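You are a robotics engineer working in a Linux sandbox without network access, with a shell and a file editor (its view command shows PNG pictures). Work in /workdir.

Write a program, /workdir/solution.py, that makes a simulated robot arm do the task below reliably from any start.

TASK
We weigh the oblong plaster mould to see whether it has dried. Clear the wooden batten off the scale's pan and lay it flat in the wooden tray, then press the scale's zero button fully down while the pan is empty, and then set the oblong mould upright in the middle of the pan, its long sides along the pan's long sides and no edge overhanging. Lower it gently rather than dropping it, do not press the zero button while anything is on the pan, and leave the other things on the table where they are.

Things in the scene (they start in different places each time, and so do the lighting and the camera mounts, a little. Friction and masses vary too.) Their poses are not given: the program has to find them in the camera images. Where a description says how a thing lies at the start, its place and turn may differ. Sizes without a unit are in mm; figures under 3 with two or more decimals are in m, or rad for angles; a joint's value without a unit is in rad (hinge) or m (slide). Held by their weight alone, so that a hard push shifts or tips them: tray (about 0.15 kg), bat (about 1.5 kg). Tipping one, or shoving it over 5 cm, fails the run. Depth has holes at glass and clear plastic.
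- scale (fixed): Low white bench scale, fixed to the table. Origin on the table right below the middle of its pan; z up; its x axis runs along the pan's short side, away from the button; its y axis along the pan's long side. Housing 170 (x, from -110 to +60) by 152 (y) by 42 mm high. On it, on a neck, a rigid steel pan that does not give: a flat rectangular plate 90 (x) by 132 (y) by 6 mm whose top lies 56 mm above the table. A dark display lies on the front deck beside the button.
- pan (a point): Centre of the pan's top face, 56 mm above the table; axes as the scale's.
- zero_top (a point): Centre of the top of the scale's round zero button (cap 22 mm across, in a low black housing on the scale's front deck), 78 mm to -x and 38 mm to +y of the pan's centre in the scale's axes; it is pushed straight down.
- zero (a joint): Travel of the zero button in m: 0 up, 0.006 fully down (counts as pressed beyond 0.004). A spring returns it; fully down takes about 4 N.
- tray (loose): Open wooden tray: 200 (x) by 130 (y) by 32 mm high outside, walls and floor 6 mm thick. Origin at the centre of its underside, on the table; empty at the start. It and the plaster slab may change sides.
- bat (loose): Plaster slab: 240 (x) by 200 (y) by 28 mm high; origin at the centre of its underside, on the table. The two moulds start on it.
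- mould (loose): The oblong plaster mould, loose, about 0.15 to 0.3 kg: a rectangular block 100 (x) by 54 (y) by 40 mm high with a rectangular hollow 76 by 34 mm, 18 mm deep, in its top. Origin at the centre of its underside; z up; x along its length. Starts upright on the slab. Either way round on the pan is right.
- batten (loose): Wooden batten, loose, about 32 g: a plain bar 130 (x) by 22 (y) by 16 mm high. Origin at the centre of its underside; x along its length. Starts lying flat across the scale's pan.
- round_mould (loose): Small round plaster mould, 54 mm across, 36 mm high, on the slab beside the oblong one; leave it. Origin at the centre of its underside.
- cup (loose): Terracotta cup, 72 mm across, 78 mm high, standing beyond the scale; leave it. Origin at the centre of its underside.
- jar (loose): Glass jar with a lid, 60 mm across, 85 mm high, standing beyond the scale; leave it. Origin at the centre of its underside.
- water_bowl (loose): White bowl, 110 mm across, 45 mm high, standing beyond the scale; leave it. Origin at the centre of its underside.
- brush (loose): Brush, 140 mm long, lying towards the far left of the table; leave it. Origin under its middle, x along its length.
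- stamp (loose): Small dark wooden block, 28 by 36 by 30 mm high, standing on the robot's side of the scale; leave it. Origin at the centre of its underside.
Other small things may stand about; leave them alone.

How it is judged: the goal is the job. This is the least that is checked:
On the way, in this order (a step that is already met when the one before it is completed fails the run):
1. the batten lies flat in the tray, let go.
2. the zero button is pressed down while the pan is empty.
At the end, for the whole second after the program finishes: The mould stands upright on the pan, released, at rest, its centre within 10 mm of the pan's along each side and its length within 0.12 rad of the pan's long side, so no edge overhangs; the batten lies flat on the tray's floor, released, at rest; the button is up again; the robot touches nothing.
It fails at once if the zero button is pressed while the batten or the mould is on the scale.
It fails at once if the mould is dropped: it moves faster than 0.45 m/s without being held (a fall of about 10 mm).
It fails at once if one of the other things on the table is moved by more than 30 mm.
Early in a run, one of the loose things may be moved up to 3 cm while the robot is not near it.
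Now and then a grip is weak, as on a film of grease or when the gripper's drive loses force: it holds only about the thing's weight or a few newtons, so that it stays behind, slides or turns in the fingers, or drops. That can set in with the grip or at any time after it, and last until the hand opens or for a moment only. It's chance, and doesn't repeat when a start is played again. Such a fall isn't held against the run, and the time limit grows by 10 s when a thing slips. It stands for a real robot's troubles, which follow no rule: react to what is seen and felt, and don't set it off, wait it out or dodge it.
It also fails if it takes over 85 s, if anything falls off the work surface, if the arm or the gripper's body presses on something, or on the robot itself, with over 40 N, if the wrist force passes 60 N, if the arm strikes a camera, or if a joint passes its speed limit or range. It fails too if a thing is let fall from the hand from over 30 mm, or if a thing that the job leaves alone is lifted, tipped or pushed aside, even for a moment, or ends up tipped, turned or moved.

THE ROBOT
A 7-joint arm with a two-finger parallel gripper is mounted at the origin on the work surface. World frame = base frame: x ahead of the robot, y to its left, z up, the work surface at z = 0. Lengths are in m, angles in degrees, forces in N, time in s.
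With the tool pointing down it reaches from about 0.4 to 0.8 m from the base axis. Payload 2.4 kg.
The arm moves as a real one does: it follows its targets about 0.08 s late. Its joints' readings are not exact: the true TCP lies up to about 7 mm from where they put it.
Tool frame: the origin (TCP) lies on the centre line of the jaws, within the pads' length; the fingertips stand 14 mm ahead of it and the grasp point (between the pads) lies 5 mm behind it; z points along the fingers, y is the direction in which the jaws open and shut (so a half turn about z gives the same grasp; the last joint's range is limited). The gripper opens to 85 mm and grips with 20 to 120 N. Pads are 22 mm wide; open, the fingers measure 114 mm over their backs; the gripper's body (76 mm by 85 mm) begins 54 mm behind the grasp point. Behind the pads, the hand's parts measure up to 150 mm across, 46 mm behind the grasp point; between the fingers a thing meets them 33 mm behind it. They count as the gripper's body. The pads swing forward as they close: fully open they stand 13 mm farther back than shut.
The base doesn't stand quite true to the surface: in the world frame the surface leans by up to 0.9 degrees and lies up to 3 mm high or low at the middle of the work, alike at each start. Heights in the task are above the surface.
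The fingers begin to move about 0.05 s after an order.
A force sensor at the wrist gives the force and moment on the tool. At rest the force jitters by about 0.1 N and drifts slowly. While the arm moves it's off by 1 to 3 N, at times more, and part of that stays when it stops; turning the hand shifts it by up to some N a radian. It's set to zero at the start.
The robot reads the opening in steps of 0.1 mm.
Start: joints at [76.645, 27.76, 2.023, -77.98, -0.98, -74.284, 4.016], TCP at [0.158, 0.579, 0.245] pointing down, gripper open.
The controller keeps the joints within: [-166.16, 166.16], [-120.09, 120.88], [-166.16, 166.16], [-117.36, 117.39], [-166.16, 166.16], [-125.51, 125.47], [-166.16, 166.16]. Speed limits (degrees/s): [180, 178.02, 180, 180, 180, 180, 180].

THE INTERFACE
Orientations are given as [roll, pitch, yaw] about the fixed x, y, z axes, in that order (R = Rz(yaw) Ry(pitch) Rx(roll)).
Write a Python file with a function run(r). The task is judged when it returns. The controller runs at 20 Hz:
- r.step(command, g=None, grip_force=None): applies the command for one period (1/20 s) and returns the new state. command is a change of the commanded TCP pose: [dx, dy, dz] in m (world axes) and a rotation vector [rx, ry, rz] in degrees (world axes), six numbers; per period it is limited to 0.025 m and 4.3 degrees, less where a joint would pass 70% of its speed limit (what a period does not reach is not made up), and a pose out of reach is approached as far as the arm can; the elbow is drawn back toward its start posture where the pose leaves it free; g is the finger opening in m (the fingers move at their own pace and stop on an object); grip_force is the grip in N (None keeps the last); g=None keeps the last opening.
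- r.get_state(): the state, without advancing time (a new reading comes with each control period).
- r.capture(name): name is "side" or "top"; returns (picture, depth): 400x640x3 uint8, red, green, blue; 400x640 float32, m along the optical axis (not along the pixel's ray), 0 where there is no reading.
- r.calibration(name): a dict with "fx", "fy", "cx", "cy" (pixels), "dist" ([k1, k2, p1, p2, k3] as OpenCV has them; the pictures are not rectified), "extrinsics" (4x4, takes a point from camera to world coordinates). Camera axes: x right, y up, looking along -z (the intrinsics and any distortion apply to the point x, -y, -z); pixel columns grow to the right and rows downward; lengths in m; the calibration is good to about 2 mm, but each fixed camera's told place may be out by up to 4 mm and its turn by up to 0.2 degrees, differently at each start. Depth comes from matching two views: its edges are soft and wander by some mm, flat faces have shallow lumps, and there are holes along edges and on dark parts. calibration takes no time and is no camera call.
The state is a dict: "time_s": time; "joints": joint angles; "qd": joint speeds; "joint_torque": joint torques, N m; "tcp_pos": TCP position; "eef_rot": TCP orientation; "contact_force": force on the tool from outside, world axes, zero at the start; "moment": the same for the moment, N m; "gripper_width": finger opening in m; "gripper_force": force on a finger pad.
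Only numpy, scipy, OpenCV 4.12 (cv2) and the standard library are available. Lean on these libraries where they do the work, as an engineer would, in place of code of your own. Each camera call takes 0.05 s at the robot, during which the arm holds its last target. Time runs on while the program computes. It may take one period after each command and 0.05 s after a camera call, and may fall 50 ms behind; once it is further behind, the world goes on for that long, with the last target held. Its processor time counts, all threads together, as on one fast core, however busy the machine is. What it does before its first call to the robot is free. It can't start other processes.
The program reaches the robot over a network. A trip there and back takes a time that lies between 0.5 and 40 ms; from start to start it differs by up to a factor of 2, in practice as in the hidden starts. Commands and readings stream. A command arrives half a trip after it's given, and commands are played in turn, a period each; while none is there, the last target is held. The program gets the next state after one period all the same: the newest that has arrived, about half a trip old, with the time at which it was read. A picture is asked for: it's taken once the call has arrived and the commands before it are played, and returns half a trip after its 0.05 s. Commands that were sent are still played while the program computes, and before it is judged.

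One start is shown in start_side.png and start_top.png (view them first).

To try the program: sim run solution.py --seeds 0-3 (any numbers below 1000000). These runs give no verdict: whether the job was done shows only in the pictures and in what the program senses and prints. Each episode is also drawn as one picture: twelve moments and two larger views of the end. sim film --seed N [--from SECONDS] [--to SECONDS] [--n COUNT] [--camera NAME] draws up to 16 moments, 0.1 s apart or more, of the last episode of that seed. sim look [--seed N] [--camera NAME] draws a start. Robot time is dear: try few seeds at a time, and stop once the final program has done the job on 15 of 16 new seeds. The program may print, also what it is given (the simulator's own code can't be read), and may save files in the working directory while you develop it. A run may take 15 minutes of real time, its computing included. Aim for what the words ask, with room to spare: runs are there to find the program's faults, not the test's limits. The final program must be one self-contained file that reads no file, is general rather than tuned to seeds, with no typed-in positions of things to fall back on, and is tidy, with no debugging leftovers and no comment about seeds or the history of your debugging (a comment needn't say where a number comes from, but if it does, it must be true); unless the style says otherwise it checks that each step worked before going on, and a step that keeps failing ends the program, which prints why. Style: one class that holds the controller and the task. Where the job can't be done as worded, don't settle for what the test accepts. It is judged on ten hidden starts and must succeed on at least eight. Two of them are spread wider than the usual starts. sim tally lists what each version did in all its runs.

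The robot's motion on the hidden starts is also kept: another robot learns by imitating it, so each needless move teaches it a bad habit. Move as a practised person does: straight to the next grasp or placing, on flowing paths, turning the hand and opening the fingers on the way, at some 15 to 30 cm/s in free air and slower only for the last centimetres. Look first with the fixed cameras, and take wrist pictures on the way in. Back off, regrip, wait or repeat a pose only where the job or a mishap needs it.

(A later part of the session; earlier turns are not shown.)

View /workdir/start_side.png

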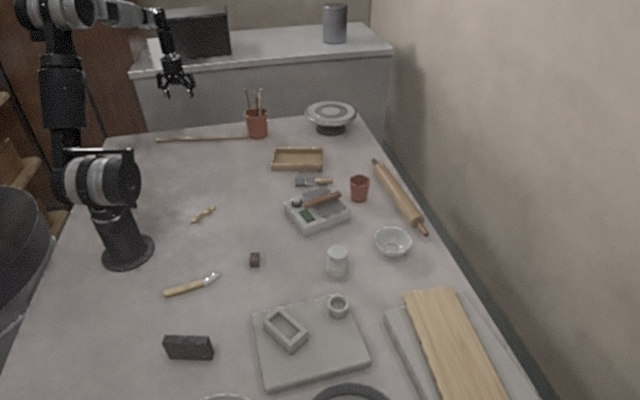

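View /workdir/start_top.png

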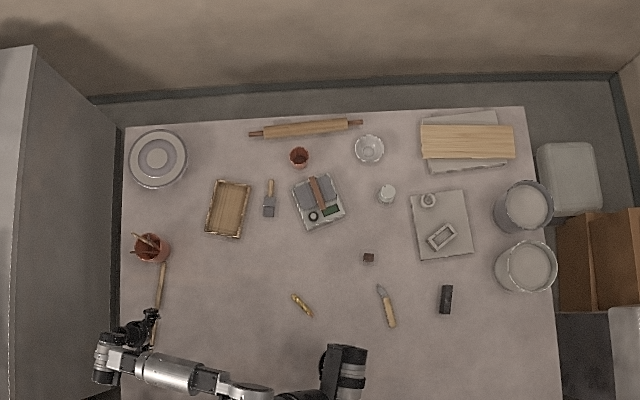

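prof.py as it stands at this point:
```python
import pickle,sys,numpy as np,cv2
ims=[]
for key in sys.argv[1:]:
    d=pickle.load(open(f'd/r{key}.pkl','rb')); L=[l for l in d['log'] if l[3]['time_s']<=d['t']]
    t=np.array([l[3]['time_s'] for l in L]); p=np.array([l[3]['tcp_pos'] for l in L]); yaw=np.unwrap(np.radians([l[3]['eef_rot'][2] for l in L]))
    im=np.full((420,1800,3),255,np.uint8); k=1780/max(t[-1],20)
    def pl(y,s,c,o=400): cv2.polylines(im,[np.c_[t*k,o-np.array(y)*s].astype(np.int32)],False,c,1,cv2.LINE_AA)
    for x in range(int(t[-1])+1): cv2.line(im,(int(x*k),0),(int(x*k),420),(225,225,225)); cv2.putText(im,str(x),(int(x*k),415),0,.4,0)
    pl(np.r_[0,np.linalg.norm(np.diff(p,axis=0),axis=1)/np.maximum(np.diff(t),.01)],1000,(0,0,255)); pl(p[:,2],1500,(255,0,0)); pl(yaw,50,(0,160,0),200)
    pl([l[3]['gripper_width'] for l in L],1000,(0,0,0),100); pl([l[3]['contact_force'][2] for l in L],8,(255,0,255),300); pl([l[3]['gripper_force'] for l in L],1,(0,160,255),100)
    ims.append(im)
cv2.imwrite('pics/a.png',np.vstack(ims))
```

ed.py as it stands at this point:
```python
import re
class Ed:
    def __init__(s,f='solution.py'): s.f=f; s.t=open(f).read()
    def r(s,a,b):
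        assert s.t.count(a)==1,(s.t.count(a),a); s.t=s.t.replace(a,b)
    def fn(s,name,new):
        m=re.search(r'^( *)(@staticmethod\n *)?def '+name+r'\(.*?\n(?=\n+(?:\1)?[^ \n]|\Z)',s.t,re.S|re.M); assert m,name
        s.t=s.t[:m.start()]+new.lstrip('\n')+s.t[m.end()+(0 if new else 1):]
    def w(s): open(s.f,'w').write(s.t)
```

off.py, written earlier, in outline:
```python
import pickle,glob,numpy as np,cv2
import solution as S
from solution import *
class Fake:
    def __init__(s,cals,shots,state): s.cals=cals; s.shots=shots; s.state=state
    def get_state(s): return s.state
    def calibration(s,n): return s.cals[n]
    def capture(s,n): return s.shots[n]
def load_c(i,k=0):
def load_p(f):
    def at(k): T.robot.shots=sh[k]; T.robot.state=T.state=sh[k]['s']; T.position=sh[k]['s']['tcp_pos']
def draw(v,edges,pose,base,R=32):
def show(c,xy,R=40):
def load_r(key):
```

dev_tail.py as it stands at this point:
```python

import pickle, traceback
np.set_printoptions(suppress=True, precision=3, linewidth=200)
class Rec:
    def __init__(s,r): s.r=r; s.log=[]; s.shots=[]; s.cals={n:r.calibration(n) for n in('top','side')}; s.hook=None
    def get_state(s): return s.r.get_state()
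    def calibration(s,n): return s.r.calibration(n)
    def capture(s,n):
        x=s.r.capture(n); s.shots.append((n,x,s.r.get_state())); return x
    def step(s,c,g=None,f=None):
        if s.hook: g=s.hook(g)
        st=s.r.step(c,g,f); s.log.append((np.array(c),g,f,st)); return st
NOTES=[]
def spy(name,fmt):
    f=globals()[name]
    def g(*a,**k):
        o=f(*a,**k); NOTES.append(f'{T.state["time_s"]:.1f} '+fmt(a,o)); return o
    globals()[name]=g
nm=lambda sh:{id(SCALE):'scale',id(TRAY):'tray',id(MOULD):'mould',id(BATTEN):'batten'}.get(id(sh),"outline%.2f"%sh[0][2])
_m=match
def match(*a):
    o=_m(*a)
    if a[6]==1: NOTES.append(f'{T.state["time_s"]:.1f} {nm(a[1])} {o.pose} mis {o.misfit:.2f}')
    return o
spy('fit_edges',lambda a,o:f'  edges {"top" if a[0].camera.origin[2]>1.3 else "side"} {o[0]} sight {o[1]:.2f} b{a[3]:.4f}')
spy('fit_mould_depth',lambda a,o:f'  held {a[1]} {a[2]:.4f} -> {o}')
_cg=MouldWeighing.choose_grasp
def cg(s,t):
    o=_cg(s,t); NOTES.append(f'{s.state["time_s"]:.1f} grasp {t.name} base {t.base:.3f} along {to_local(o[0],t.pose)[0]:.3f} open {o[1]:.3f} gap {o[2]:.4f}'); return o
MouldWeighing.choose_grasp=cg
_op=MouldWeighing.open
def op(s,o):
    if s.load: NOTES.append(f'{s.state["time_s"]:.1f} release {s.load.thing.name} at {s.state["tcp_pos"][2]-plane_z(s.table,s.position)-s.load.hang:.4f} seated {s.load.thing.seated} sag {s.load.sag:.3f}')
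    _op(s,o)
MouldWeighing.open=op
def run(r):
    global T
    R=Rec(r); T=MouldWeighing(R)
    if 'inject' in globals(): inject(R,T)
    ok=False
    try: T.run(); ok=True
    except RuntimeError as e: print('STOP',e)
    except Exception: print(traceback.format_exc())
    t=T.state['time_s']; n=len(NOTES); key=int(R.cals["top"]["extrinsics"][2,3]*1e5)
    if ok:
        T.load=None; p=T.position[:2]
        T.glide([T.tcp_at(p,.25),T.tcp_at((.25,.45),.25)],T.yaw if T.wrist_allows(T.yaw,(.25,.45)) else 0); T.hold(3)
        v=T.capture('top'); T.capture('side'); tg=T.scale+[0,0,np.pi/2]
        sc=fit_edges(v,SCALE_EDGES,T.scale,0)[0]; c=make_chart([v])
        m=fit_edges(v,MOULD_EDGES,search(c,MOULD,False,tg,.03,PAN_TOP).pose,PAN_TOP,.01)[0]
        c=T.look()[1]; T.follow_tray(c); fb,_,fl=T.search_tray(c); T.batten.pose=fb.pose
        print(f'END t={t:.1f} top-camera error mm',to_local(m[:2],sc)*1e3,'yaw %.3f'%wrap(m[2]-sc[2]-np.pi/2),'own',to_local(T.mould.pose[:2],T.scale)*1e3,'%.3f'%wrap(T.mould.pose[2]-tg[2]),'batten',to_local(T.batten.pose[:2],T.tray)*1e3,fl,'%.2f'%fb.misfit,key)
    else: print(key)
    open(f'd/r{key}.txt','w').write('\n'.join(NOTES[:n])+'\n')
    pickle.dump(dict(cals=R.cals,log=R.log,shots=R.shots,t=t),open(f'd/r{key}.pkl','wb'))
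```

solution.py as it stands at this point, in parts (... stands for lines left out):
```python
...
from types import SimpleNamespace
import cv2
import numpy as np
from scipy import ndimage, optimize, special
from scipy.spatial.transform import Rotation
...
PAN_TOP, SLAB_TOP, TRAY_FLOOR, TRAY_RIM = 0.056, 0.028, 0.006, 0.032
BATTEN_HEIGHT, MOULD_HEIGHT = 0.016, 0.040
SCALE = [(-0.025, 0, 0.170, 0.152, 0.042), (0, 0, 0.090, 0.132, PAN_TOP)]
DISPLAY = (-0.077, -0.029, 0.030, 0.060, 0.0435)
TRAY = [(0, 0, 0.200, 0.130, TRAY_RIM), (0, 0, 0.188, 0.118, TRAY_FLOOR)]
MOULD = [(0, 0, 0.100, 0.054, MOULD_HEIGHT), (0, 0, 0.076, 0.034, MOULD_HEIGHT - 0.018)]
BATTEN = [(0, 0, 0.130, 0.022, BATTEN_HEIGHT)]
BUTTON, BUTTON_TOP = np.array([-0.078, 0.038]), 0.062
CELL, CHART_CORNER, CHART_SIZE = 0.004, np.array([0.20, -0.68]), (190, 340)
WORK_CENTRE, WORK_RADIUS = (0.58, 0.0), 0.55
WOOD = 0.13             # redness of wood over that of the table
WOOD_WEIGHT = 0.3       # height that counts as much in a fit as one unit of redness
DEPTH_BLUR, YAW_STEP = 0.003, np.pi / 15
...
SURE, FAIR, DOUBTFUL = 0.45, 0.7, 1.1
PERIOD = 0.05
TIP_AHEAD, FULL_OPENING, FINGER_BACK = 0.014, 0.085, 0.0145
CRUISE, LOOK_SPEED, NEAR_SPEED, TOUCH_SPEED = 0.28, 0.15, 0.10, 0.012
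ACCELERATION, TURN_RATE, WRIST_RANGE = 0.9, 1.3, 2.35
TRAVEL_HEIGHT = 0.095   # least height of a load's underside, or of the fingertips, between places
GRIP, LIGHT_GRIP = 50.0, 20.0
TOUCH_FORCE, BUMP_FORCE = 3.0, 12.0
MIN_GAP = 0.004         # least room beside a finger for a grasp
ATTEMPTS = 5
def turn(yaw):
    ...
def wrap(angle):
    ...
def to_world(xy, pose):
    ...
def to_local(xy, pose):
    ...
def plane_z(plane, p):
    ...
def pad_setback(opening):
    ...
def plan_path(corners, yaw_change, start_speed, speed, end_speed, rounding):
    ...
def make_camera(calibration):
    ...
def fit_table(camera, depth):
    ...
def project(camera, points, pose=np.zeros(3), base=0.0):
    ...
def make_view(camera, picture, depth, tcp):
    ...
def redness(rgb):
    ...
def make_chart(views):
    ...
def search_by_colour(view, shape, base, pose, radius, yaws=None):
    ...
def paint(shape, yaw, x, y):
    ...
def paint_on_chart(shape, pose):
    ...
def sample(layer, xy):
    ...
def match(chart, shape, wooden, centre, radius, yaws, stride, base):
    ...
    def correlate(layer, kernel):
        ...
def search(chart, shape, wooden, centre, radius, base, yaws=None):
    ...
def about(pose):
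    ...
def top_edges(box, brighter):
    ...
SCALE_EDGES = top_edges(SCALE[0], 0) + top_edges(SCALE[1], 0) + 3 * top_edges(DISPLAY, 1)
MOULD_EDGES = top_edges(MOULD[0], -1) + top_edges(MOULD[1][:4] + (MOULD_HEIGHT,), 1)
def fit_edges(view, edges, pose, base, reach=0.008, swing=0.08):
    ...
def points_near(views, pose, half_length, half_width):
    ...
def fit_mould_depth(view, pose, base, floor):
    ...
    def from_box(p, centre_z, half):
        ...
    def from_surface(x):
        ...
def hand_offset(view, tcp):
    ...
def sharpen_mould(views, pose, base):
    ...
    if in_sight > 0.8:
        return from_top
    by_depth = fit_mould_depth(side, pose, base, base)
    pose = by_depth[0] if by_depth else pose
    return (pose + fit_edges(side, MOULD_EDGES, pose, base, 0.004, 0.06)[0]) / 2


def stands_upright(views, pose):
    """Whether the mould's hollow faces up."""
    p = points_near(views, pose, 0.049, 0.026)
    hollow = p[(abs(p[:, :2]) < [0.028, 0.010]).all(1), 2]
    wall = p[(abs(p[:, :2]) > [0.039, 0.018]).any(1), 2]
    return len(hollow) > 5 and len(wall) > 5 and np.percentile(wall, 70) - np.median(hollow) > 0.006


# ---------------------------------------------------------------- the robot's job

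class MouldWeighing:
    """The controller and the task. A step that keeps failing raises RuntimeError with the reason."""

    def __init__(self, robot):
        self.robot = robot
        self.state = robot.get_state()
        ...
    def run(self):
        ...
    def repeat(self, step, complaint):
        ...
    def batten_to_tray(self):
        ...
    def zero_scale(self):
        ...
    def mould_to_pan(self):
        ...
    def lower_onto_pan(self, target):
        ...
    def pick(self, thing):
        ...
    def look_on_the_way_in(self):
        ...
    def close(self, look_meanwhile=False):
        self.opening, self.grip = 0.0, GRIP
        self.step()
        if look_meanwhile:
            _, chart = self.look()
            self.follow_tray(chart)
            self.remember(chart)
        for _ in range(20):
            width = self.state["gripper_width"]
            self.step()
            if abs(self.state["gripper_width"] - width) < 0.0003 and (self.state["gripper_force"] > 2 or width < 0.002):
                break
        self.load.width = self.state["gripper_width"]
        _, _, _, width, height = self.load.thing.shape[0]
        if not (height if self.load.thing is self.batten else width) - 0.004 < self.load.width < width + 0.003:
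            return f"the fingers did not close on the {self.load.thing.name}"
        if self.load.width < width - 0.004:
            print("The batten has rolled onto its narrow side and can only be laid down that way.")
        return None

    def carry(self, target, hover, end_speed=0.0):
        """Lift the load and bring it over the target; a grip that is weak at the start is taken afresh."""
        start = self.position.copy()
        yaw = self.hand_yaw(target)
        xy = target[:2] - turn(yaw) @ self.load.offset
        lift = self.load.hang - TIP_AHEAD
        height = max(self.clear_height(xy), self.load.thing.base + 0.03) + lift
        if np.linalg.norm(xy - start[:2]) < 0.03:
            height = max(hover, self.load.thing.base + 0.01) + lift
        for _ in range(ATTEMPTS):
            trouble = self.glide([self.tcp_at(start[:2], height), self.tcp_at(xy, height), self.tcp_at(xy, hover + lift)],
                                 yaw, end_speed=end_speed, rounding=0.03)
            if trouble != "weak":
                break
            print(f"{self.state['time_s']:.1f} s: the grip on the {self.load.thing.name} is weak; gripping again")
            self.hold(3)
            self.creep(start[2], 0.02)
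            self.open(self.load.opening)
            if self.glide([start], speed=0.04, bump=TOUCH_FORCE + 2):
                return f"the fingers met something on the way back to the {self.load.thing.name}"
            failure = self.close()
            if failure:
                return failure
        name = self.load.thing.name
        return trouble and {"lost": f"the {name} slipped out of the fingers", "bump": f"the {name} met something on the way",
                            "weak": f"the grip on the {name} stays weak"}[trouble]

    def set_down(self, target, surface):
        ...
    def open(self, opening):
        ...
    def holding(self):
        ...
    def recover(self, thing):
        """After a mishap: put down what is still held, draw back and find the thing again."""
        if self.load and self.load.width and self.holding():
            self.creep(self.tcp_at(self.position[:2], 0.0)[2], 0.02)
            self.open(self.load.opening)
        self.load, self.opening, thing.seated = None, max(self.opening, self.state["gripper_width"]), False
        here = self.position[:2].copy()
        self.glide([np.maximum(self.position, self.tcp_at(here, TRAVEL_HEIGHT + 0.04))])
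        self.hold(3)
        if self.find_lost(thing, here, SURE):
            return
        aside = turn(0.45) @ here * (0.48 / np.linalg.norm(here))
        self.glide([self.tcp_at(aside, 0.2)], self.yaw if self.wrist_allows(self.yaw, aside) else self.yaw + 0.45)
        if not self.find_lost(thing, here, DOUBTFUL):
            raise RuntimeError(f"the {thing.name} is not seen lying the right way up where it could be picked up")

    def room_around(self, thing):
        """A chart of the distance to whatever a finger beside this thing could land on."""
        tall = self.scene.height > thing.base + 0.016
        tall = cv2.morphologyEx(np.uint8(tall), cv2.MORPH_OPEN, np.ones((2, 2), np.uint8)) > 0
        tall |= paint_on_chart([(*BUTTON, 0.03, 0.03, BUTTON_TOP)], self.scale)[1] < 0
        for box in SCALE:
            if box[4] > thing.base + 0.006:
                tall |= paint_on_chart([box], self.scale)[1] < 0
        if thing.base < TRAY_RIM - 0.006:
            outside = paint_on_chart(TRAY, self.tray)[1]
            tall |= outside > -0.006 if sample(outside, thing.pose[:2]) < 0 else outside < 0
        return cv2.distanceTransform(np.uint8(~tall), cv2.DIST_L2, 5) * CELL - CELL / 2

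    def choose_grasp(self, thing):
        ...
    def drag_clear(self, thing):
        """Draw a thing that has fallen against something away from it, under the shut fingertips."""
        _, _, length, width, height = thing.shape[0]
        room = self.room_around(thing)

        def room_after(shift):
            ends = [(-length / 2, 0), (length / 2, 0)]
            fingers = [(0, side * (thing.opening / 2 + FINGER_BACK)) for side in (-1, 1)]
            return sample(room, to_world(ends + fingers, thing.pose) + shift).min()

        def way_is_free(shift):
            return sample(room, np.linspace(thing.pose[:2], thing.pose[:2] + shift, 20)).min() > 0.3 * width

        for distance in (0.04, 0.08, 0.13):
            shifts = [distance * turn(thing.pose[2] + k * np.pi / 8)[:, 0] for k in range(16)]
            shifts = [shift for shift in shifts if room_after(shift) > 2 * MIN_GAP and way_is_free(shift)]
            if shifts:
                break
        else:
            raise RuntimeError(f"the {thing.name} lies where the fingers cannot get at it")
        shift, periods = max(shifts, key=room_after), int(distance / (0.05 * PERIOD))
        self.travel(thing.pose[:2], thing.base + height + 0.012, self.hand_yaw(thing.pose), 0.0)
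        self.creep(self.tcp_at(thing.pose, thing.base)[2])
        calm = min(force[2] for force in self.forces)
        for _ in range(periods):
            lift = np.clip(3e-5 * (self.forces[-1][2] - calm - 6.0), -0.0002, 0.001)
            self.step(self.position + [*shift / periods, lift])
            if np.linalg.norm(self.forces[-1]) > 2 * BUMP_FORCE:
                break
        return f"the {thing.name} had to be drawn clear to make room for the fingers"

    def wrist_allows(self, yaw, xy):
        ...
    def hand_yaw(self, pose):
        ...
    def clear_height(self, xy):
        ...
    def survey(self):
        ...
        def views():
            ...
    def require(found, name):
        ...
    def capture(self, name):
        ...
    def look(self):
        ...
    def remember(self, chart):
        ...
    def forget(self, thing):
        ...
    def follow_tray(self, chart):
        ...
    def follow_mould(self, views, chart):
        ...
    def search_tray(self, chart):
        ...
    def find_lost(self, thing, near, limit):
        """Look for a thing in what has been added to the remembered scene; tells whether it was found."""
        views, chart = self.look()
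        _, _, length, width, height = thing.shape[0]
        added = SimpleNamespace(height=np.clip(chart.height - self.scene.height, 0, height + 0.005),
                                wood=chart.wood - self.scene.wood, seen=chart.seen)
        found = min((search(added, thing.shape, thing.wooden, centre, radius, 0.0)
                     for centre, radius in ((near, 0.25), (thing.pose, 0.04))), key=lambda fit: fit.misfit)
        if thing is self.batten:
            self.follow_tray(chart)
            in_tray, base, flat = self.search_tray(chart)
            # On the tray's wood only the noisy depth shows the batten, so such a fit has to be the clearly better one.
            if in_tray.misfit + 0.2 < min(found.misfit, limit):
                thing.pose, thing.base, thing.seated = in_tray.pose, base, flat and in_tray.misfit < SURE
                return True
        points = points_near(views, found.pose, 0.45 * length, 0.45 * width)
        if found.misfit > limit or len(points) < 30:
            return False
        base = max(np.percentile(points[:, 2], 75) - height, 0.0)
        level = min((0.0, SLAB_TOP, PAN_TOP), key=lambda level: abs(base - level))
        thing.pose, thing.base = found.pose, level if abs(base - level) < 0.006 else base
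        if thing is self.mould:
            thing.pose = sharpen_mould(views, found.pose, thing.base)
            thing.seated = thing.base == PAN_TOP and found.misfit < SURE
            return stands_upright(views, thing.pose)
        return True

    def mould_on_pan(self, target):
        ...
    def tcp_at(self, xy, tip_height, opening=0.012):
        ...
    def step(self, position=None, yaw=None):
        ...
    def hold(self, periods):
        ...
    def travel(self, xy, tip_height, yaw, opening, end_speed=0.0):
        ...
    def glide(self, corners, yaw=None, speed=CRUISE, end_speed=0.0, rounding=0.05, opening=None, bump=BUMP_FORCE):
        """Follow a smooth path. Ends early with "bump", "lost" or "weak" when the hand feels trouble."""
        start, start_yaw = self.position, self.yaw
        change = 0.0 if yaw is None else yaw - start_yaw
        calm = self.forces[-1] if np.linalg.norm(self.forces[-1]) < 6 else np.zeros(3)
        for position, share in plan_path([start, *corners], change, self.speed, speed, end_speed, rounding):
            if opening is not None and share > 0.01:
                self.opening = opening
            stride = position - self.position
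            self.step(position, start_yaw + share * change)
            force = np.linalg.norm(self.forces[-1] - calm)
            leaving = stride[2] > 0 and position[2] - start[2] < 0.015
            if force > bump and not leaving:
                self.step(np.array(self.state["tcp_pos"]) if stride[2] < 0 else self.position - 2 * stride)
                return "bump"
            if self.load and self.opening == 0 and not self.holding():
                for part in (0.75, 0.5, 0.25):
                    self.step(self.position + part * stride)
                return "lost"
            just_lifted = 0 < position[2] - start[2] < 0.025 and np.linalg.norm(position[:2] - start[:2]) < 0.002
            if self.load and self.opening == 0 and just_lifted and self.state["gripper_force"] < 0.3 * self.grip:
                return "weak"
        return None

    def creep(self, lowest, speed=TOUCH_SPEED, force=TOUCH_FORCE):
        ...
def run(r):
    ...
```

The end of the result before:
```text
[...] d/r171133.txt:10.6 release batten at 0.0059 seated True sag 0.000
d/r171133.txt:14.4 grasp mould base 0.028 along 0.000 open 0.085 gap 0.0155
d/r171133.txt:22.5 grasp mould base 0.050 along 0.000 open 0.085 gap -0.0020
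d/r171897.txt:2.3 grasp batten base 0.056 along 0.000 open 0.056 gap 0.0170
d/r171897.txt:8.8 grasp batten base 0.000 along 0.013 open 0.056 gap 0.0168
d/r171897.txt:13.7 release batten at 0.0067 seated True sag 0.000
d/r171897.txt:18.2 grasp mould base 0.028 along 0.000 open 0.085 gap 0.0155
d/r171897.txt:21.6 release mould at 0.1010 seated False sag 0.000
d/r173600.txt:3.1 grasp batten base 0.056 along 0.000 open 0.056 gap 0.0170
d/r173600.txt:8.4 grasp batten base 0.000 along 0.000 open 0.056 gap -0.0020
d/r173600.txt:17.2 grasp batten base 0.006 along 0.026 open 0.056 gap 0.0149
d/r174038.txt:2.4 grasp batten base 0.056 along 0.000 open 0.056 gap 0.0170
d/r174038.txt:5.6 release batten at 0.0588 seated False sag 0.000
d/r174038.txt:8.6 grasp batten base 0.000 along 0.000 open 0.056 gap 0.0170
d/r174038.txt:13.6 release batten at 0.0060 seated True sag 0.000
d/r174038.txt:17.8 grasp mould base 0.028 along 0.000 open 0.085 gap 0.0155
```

```bash
cd /workdir; tail -n 14 d/r173600.txt; tail -n 9 d/r171133.txt d/r174038.txt d/r171897.txt; python3 -c "
import cv2,numpy as np
cv2.imwrite('pics/a.png',np.vstack([cv2.imread(sorted(__import__('glob').glob(f'pics/film_54_{s}.png'))[-1])[775:1025] for s in (20,30,32,34)]))"; python3 prof.py 171113 174038 173600; mv pics/a.png pics/b.png;  python3 -c "
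import cv2,numpy as np
cv2.imwrite('pics/a.png',cv2.resize(np.vstack([cv2.imread(f'pics/film_54_{s}.png')[800:1030] for s in (20,30,32,34)]),None,fx=1.6,fy=1.6))"
```

View /workdir/pics/a.png

View /workdir/pics/b.png

```text
15.9 batten [ 0.516 -0.208  0.052] mis 0.71
15.9 tray [ 0.54  -0.292  2.566] mis 1.30
15.9 batten [ 0.52  -0.348  2.513] mis 0.46
17.2 outline0.13 [ 0.528 -0.348  2.513] mis 0.84
17.2 grasp batten base 0.006 along 0.026 open 0.056 gap 0.0149
19.1 tray [ 0.54  -0.296  2.566] mis 1.29
20.5 batten [ 0.592 -0.28   2.304] mis 1.11
20.5 batten [ 0.48  -0.352  0.   ] mis 1.74
20.5 tray [ 0.528 -0.28   2.461] mis 3.18
20.5 batten [ 0.548 -0.372  2.566] mis 0.98
22.0 batten [ 0.424 -0.1    1.571] mis 1.28
22.0 batten [ 0.572 -0.328  0.   ] mis 1.75
22.0 tray [ 0.54 -0.28  2.67] mis 3.66
22.0 batten [ 0.5   -0.408  0.   ] mis 1.73
==> d/r171133.txt <==
11.0 outline0.13 [0.464 0.148 0.   ] mis 1.57
14.4 grasp mould base 0.028 along 0.000 open 0.085 gap 0.0155
20.1   held [ 0.522  0.143 -1.29 ] 0.0873 -> (array([ 0.537,  0.136, -1.29 ]), np.float64(0.05985938946098883), np.float64(-0.1688171087404803))
21.1 mould [0.536 0.14  1.937] mis 0.61
21.1 mould [ 0.352 -0.372  1.885] mis 2.68
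22.5 mould [0.536 0.14  1.937] mis 0.20
22.5 mould [ 0.352 -0.356  1.885] mis 2.80
22.5   edges top [0.534 0.136 1.908] sight 1.00 b0.0496
22.5 grasp mould base 0.050 along 0.000 open 0.085 gap -0.0020

==> d/r174038.txt <==
13.6 release batten at 0.0060 seated True sag 0.000
14.0 mould [0.4   0.364 1.385] mis 0.23
14.0   edges top [0.4   0.361 1.385] sight 1.00 b0.0280
14.0 outline0.13 [0.432 0.088 0.   ] mis 1.57
17.8 grasp mould base 0.028 along 0.000 open 0.085 gap 0.0155
22.8 mould [0.464 0.124 1.623] mis 1.18
22.8 mould [0.372 0.324 1.728] mis 2.58
24.2 mould [0.464 0.124 1.518] mis 1.36
24.2 mould [0.36  0.412 1.309] mis 2.10

==> d/r171897.txt <==
14.1 mould [0.452 0.42  2.432] mis 0.21
14.1   edges top [0.451 0.416 2.495] sight 1.00 b0.0280
14.1 outline0.13 [0.452 0.18  0.   ] mis 1.54
18.2 grasp mould base 0.028 along 0.000 open 0.085 gap 0.0155
21.6 release mould at 0.1010 seated False sag 0.000
22.8 mould [0.556 0.416 0.157] mis 0.93
22.8 mould [0.504 0.388 2.985] mis 1.36
24.3 mould [0.528 0.308 1.309] mis 1.58
24.3 mould [0.464 0.364 1.257] mis 2.30
```

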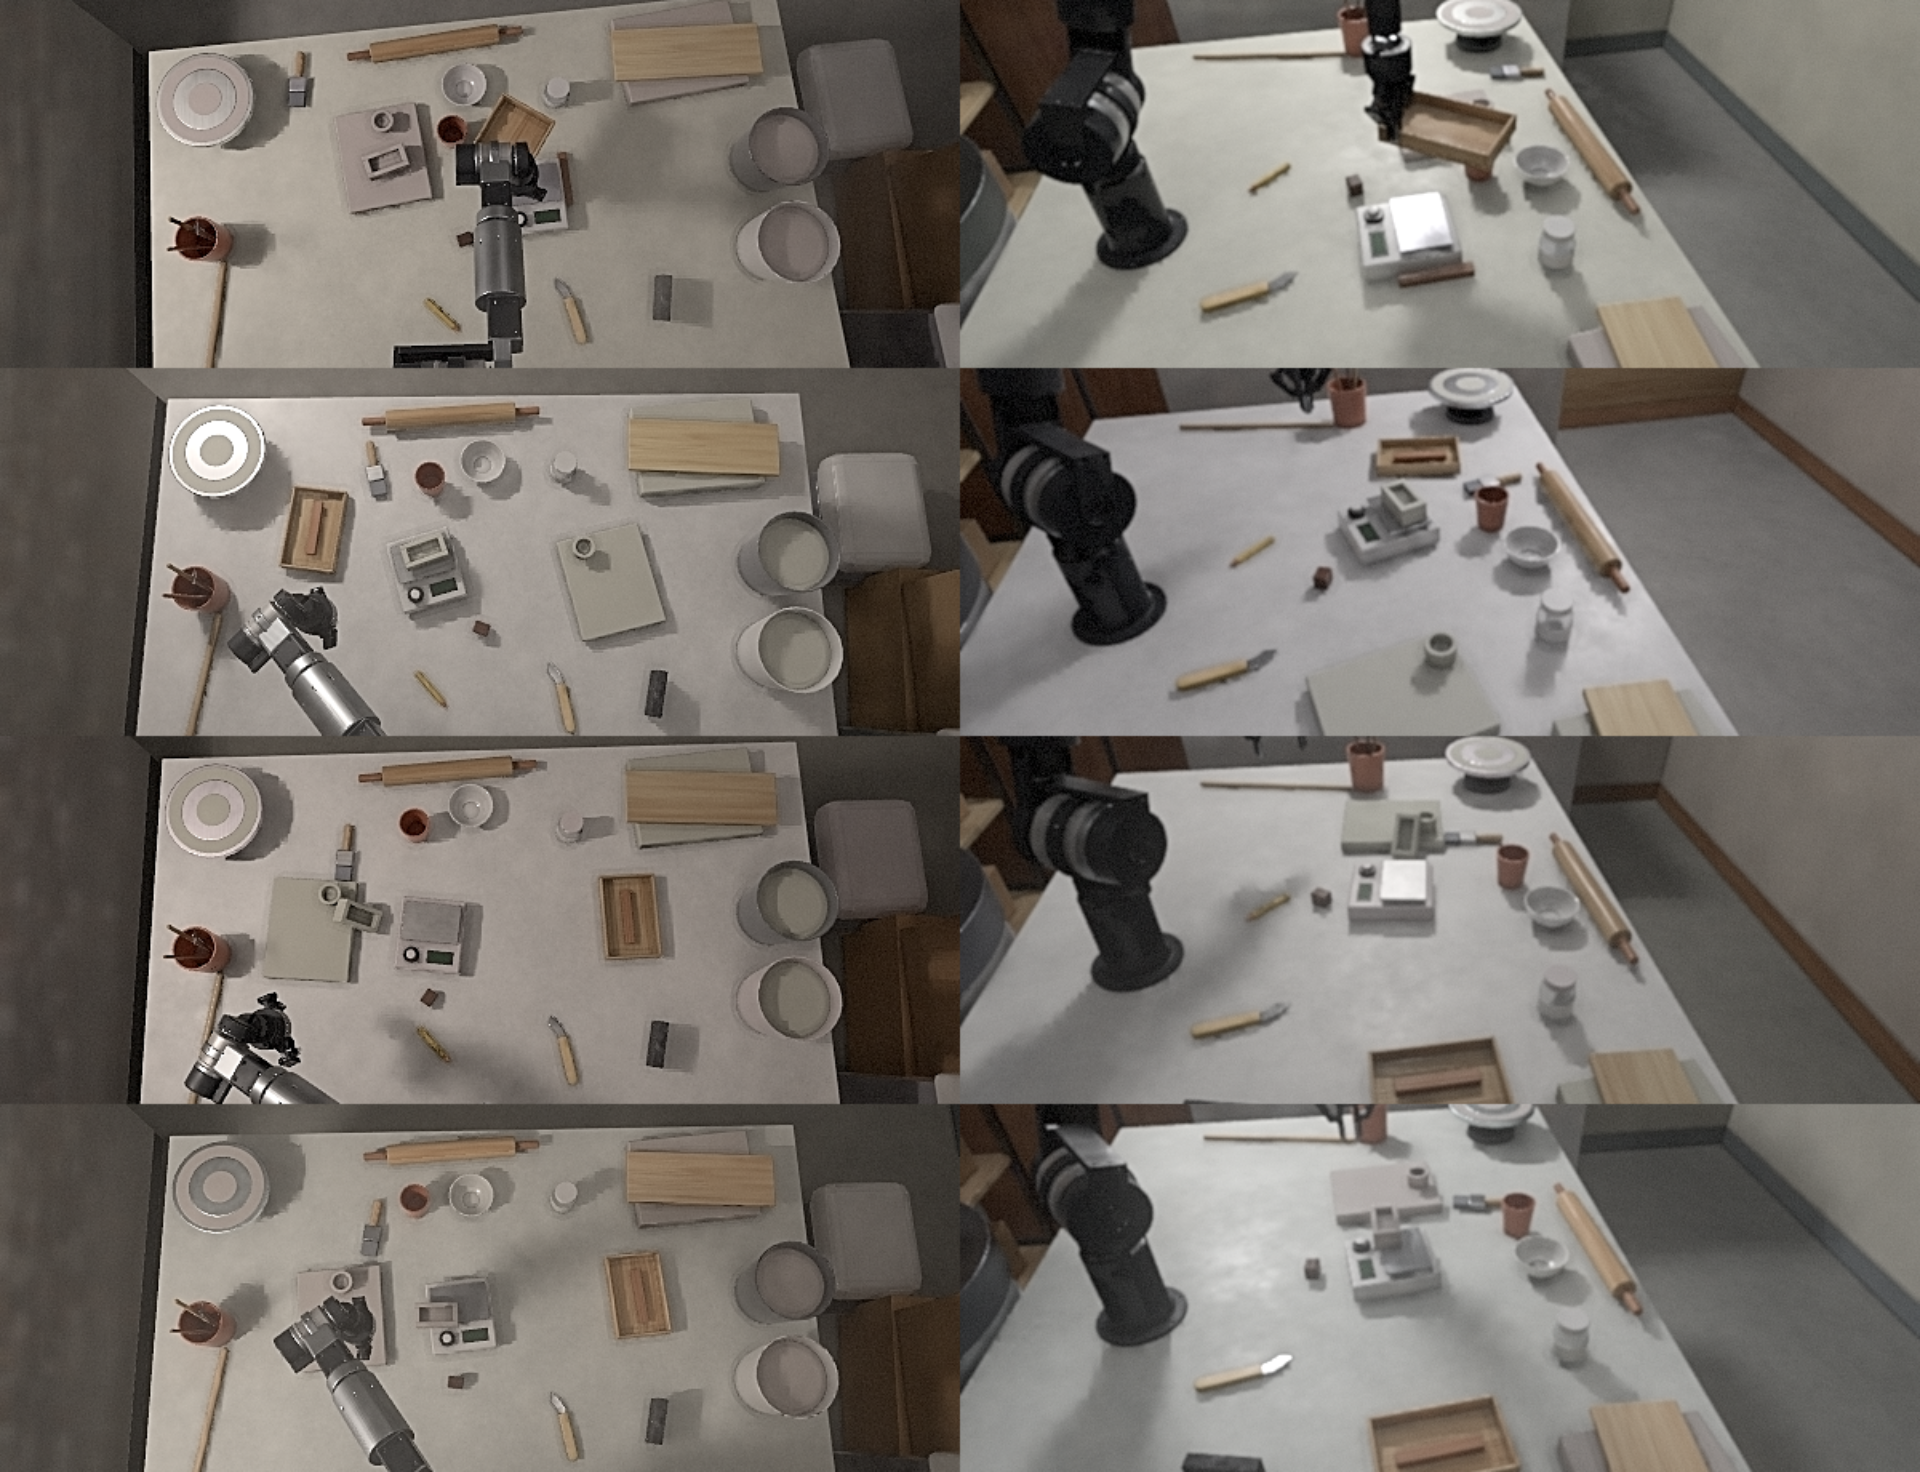

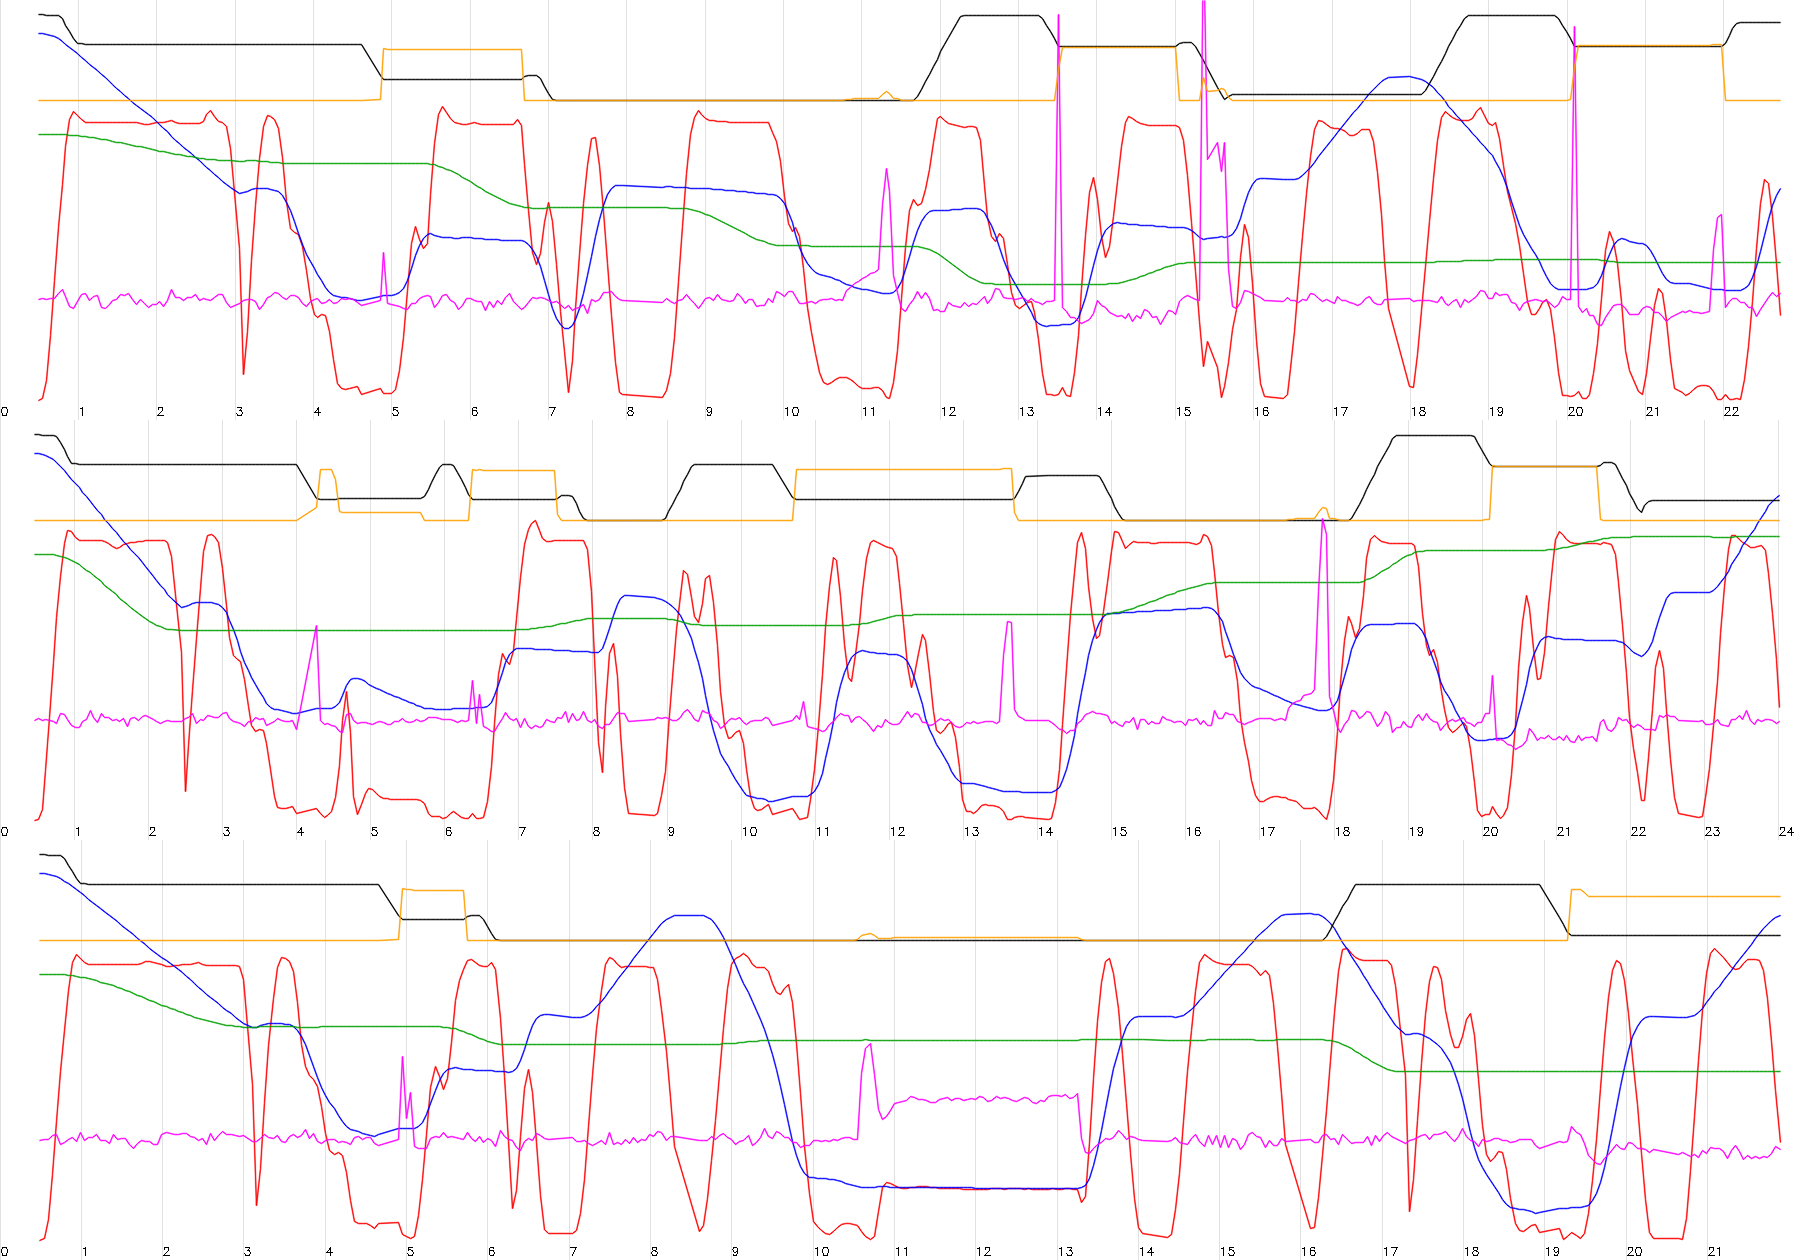

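```bash
cd /workdir; python3 - <<'E'
from ed import Ed
e=Ed()
e.r('''            self.open(self.load.opening)
        self.load, self.opening, thing.seated = None, max(self.opening, self.state["gripper_width"]), False
''','''        if self.state["gripper_force"] > 1:
            self.open(min(self.state["gripper_width"] + 0.02, FULL_OPENING))
        self.load, thing.seated = None, False
''')
e.r('''                for part in (0.75, 0.5, 0.25):
                    self.step(self.position + part * stride)
''','''                self.opening = self.load.opening
                for part in (0.75, 0.5, 0.25):
                    self.step(self.position + part * stride * [1, 1, 0])
''')
e.r("if self.load and self.load.width and self.holding():","if self.load and self.opening == 0 and self.holding():")
e.r("if box[4] > thing.base + 0.006:","if box[4] > thing.base + thing.tip_height:")
e.r('''        self.travel(thing.pose[:2], thing.base + height + 0.012, self.hand_yaw(thing.pose), 0.0)
        self.creep(self.tcp_at(thing.pose, thing.base)[2])
''','''        spots = to_world([(a * length, b * 0.008) for a in (0, -0.2, 0.2) for b in (0, -1, 1)], thing.pose)
        spot = spots[np.argmax(np.minimum(sample(room, spots), 0.025))]
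        self.travel(spot, thing.base + height + 0.025, self.hand_yaw(thing.pose), 0.0)
        touched = self.creep(self.tcp_at(spot, thing.base + 0.006)[2], 0.02)
        if not touched or self.position[2] > self.tcp_at(spot, thing.base + height + 0.007)[2]:
            return f"the fingertips did not come down on the {thing.name}"
''')
e.r('''        added = SimpleNamespace(height=np.clip(chart.height - self.scene.height, 0, height + 0.005),
                                wood=chart.wood - self.scene.wood, seen=chart.seen)
        found = min((search(added, thing.shape, thing.wooden,''','''        # Only the outline is fitted, as the thing may lean on something.
        outline = [(0, 0, length, width, BATTEN_HEIGHT)]
        added = SimpleNamespace(height=np.clip(chart.height - self.scene.height - (height - BATTEN_HEIGHT) / 2, 0, BATTEN_HEIGHT),
                                wood=chart.wood - self.scene.wood, seen=chart.seen)
        found = min((search(added, outline, thing.wooden,''')
e.r("base = max(np.percentile(points[:, 2], 75) - height, 0.0)","base = max(np.percentile(points[:, 2], 80) - height, 0.0)")
e.r("abs(base - level) < 0.006","abs(base - level) < 0.008")
e.r("thing.seated = thing.base == PAN_TOP and found.misfit < SURE","thing.seated = thing.base == PAN_TOP and self.follow_mould(views, chart)")
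e.r("self.opening, self.grip = 0.0, GRIP\n","self.opening, self.grip = 0.0, LIGHT_GRIP\n")
e.r('''        self.load.width = self.state["gripper_width"]
''','''        self.grip = GRIP
        self.hold(2)
        self.load.width = self.state["gripper_width"]
''')
e.fn("stands_upright",'''
def stands_upright(views, pose):
    """Whether the mould's hollow faces up, also if it leans."""
    p = points_near(views, pose, 0.049, 0.026)
    hollow, wall = (abs(p[:, :2]) < [0.028, 0.010]).all(1), (abs(p[:, :2]) > [0.039, 0.018]).any(1)
    if hollow.sum() < 10 or wall.sum() < 10:
        return False
    lengthwise = np.polyfit(p[hollow, 0], p[hollow, 2], 1)[0] * p[:, 0]
    height = p[:, 2] - lengthwise
    return np.percentile(height[wall], 70) - np.median(height[hollow]) > 0.005
''')
e.w()
E
sed -i 's/"outline%.2f"%sh\[0\]\[2\]/"outline%.2f"%sh[0][2]/' dev_tail.py
cat > t16.py <<'E'
from off import *
_m=S.match
def m(*a):
    o=_m(*a)
    if a[6]==1 and V: print('    ',np.round(a[1][0][2:4],3),o.pose,round(o.misfit,2))
    return o
S.match=m
for key,back in ((171133,2),(174038,2),(171897,2),('old/r171897',2),(171032,8),(171113,8)):
    V=0
    if isinstance(key,str):
        import shutil; shutil.copy('d/old/r171897.pkl','d/r1.pkl'); key=1
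    T,at,d=load_r(key); n=len(d['shots']); k=n-back
    if back==8: k=[i for i,(c,_,s) in enumerate(d['shots']) if c=='top' and s['tcp_pos'][2]>.2 and s['time_s']<d['t']][-1]
    at(k,k+1); V=1
    near=[l[3]['tcp_pos'] for l in d['log'] if l[3]['time_s']<d['shots'][k][2]['time_s']-1.3][-1]
    print(key,T.find_lost(T.mould,near[:2],1.1),T.mould.pose,T.mould.base,T.choose_grasp(T.mould))
E
python3 t16.py; rm d/r1.pkl
```

```text
     [0.1   0.054] [0.536  0.14   1.9373] 0.22
     [0.1   0.054] [ 0.352  -0.372   1.4137] 2.69
     [0.1   0.054] [0.536  0.14   1.9083] 0.12
171133 True [0.5321 0.135  1.9083] 0.056 (array([0.5321, 0.135 ]), np.float64(0.085), np.float64(0.015500000000000003))
     [0.1   0.054] [0.468  0.124  1.4661] 0.47
     [0.1   0.054] [0.372  0.412  1.7279] 2.36
     [0.1   0.054] [0.468  0.116  1.5711] 0.27
174038 True [0.4636 0.1142 1.5711] 0.056 (array([0.4636, 0.1342]), np.float64(0.085), np.float32(0.013234026))
     [0.1   0.054] [0.528 0.308 1.309] 0.37
     [0.1   0.054] [0.404  0.468  1.4137] 2.67
171897 True [0.5252 0.3114 1.24  ] 0.028 (array([0.5252, 0.3114]), np.float64(0.085), np.float64(0.015500000000000003))
     [0.1   0.054] [0.48   0.284  1.5708] 0.33
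     [0.1   0.054] [0.4    0.468  1.7279] 2.6
1 False [0.4849 0.2889 1.4658] 0.028 (array([0.4849, 0.2889]), np.float64(0.085), np.float64(0.015500000000000003))
     [0.1   0.054] [ 0.56   -0.196   2.7227] 0.21
     [0.1   0.054] [ 0.36   -0.464   1.4137] 2.69
171032 True [ 0.5569 -0.196   2.6377] 0.0 (array([ 0.5569, -0.196 ]), np.float64(0.085), np.float64(0.015500000000000003))
     [0.1   0.054] [ 0.604  -0.024   1.9897] 0.2
     [0.1   0.054] [0.532  0.268  1.1519] 2.46
     [0.1   0.054] [ 0.608  -0.028   1.9537] 0.16
171113 True [ 0.6018 -0.0268  1.9527] 0.056 (array([ 0.6092, -0.0453]), np.float64(0.085), np.float64(0.015500000000000003))
```

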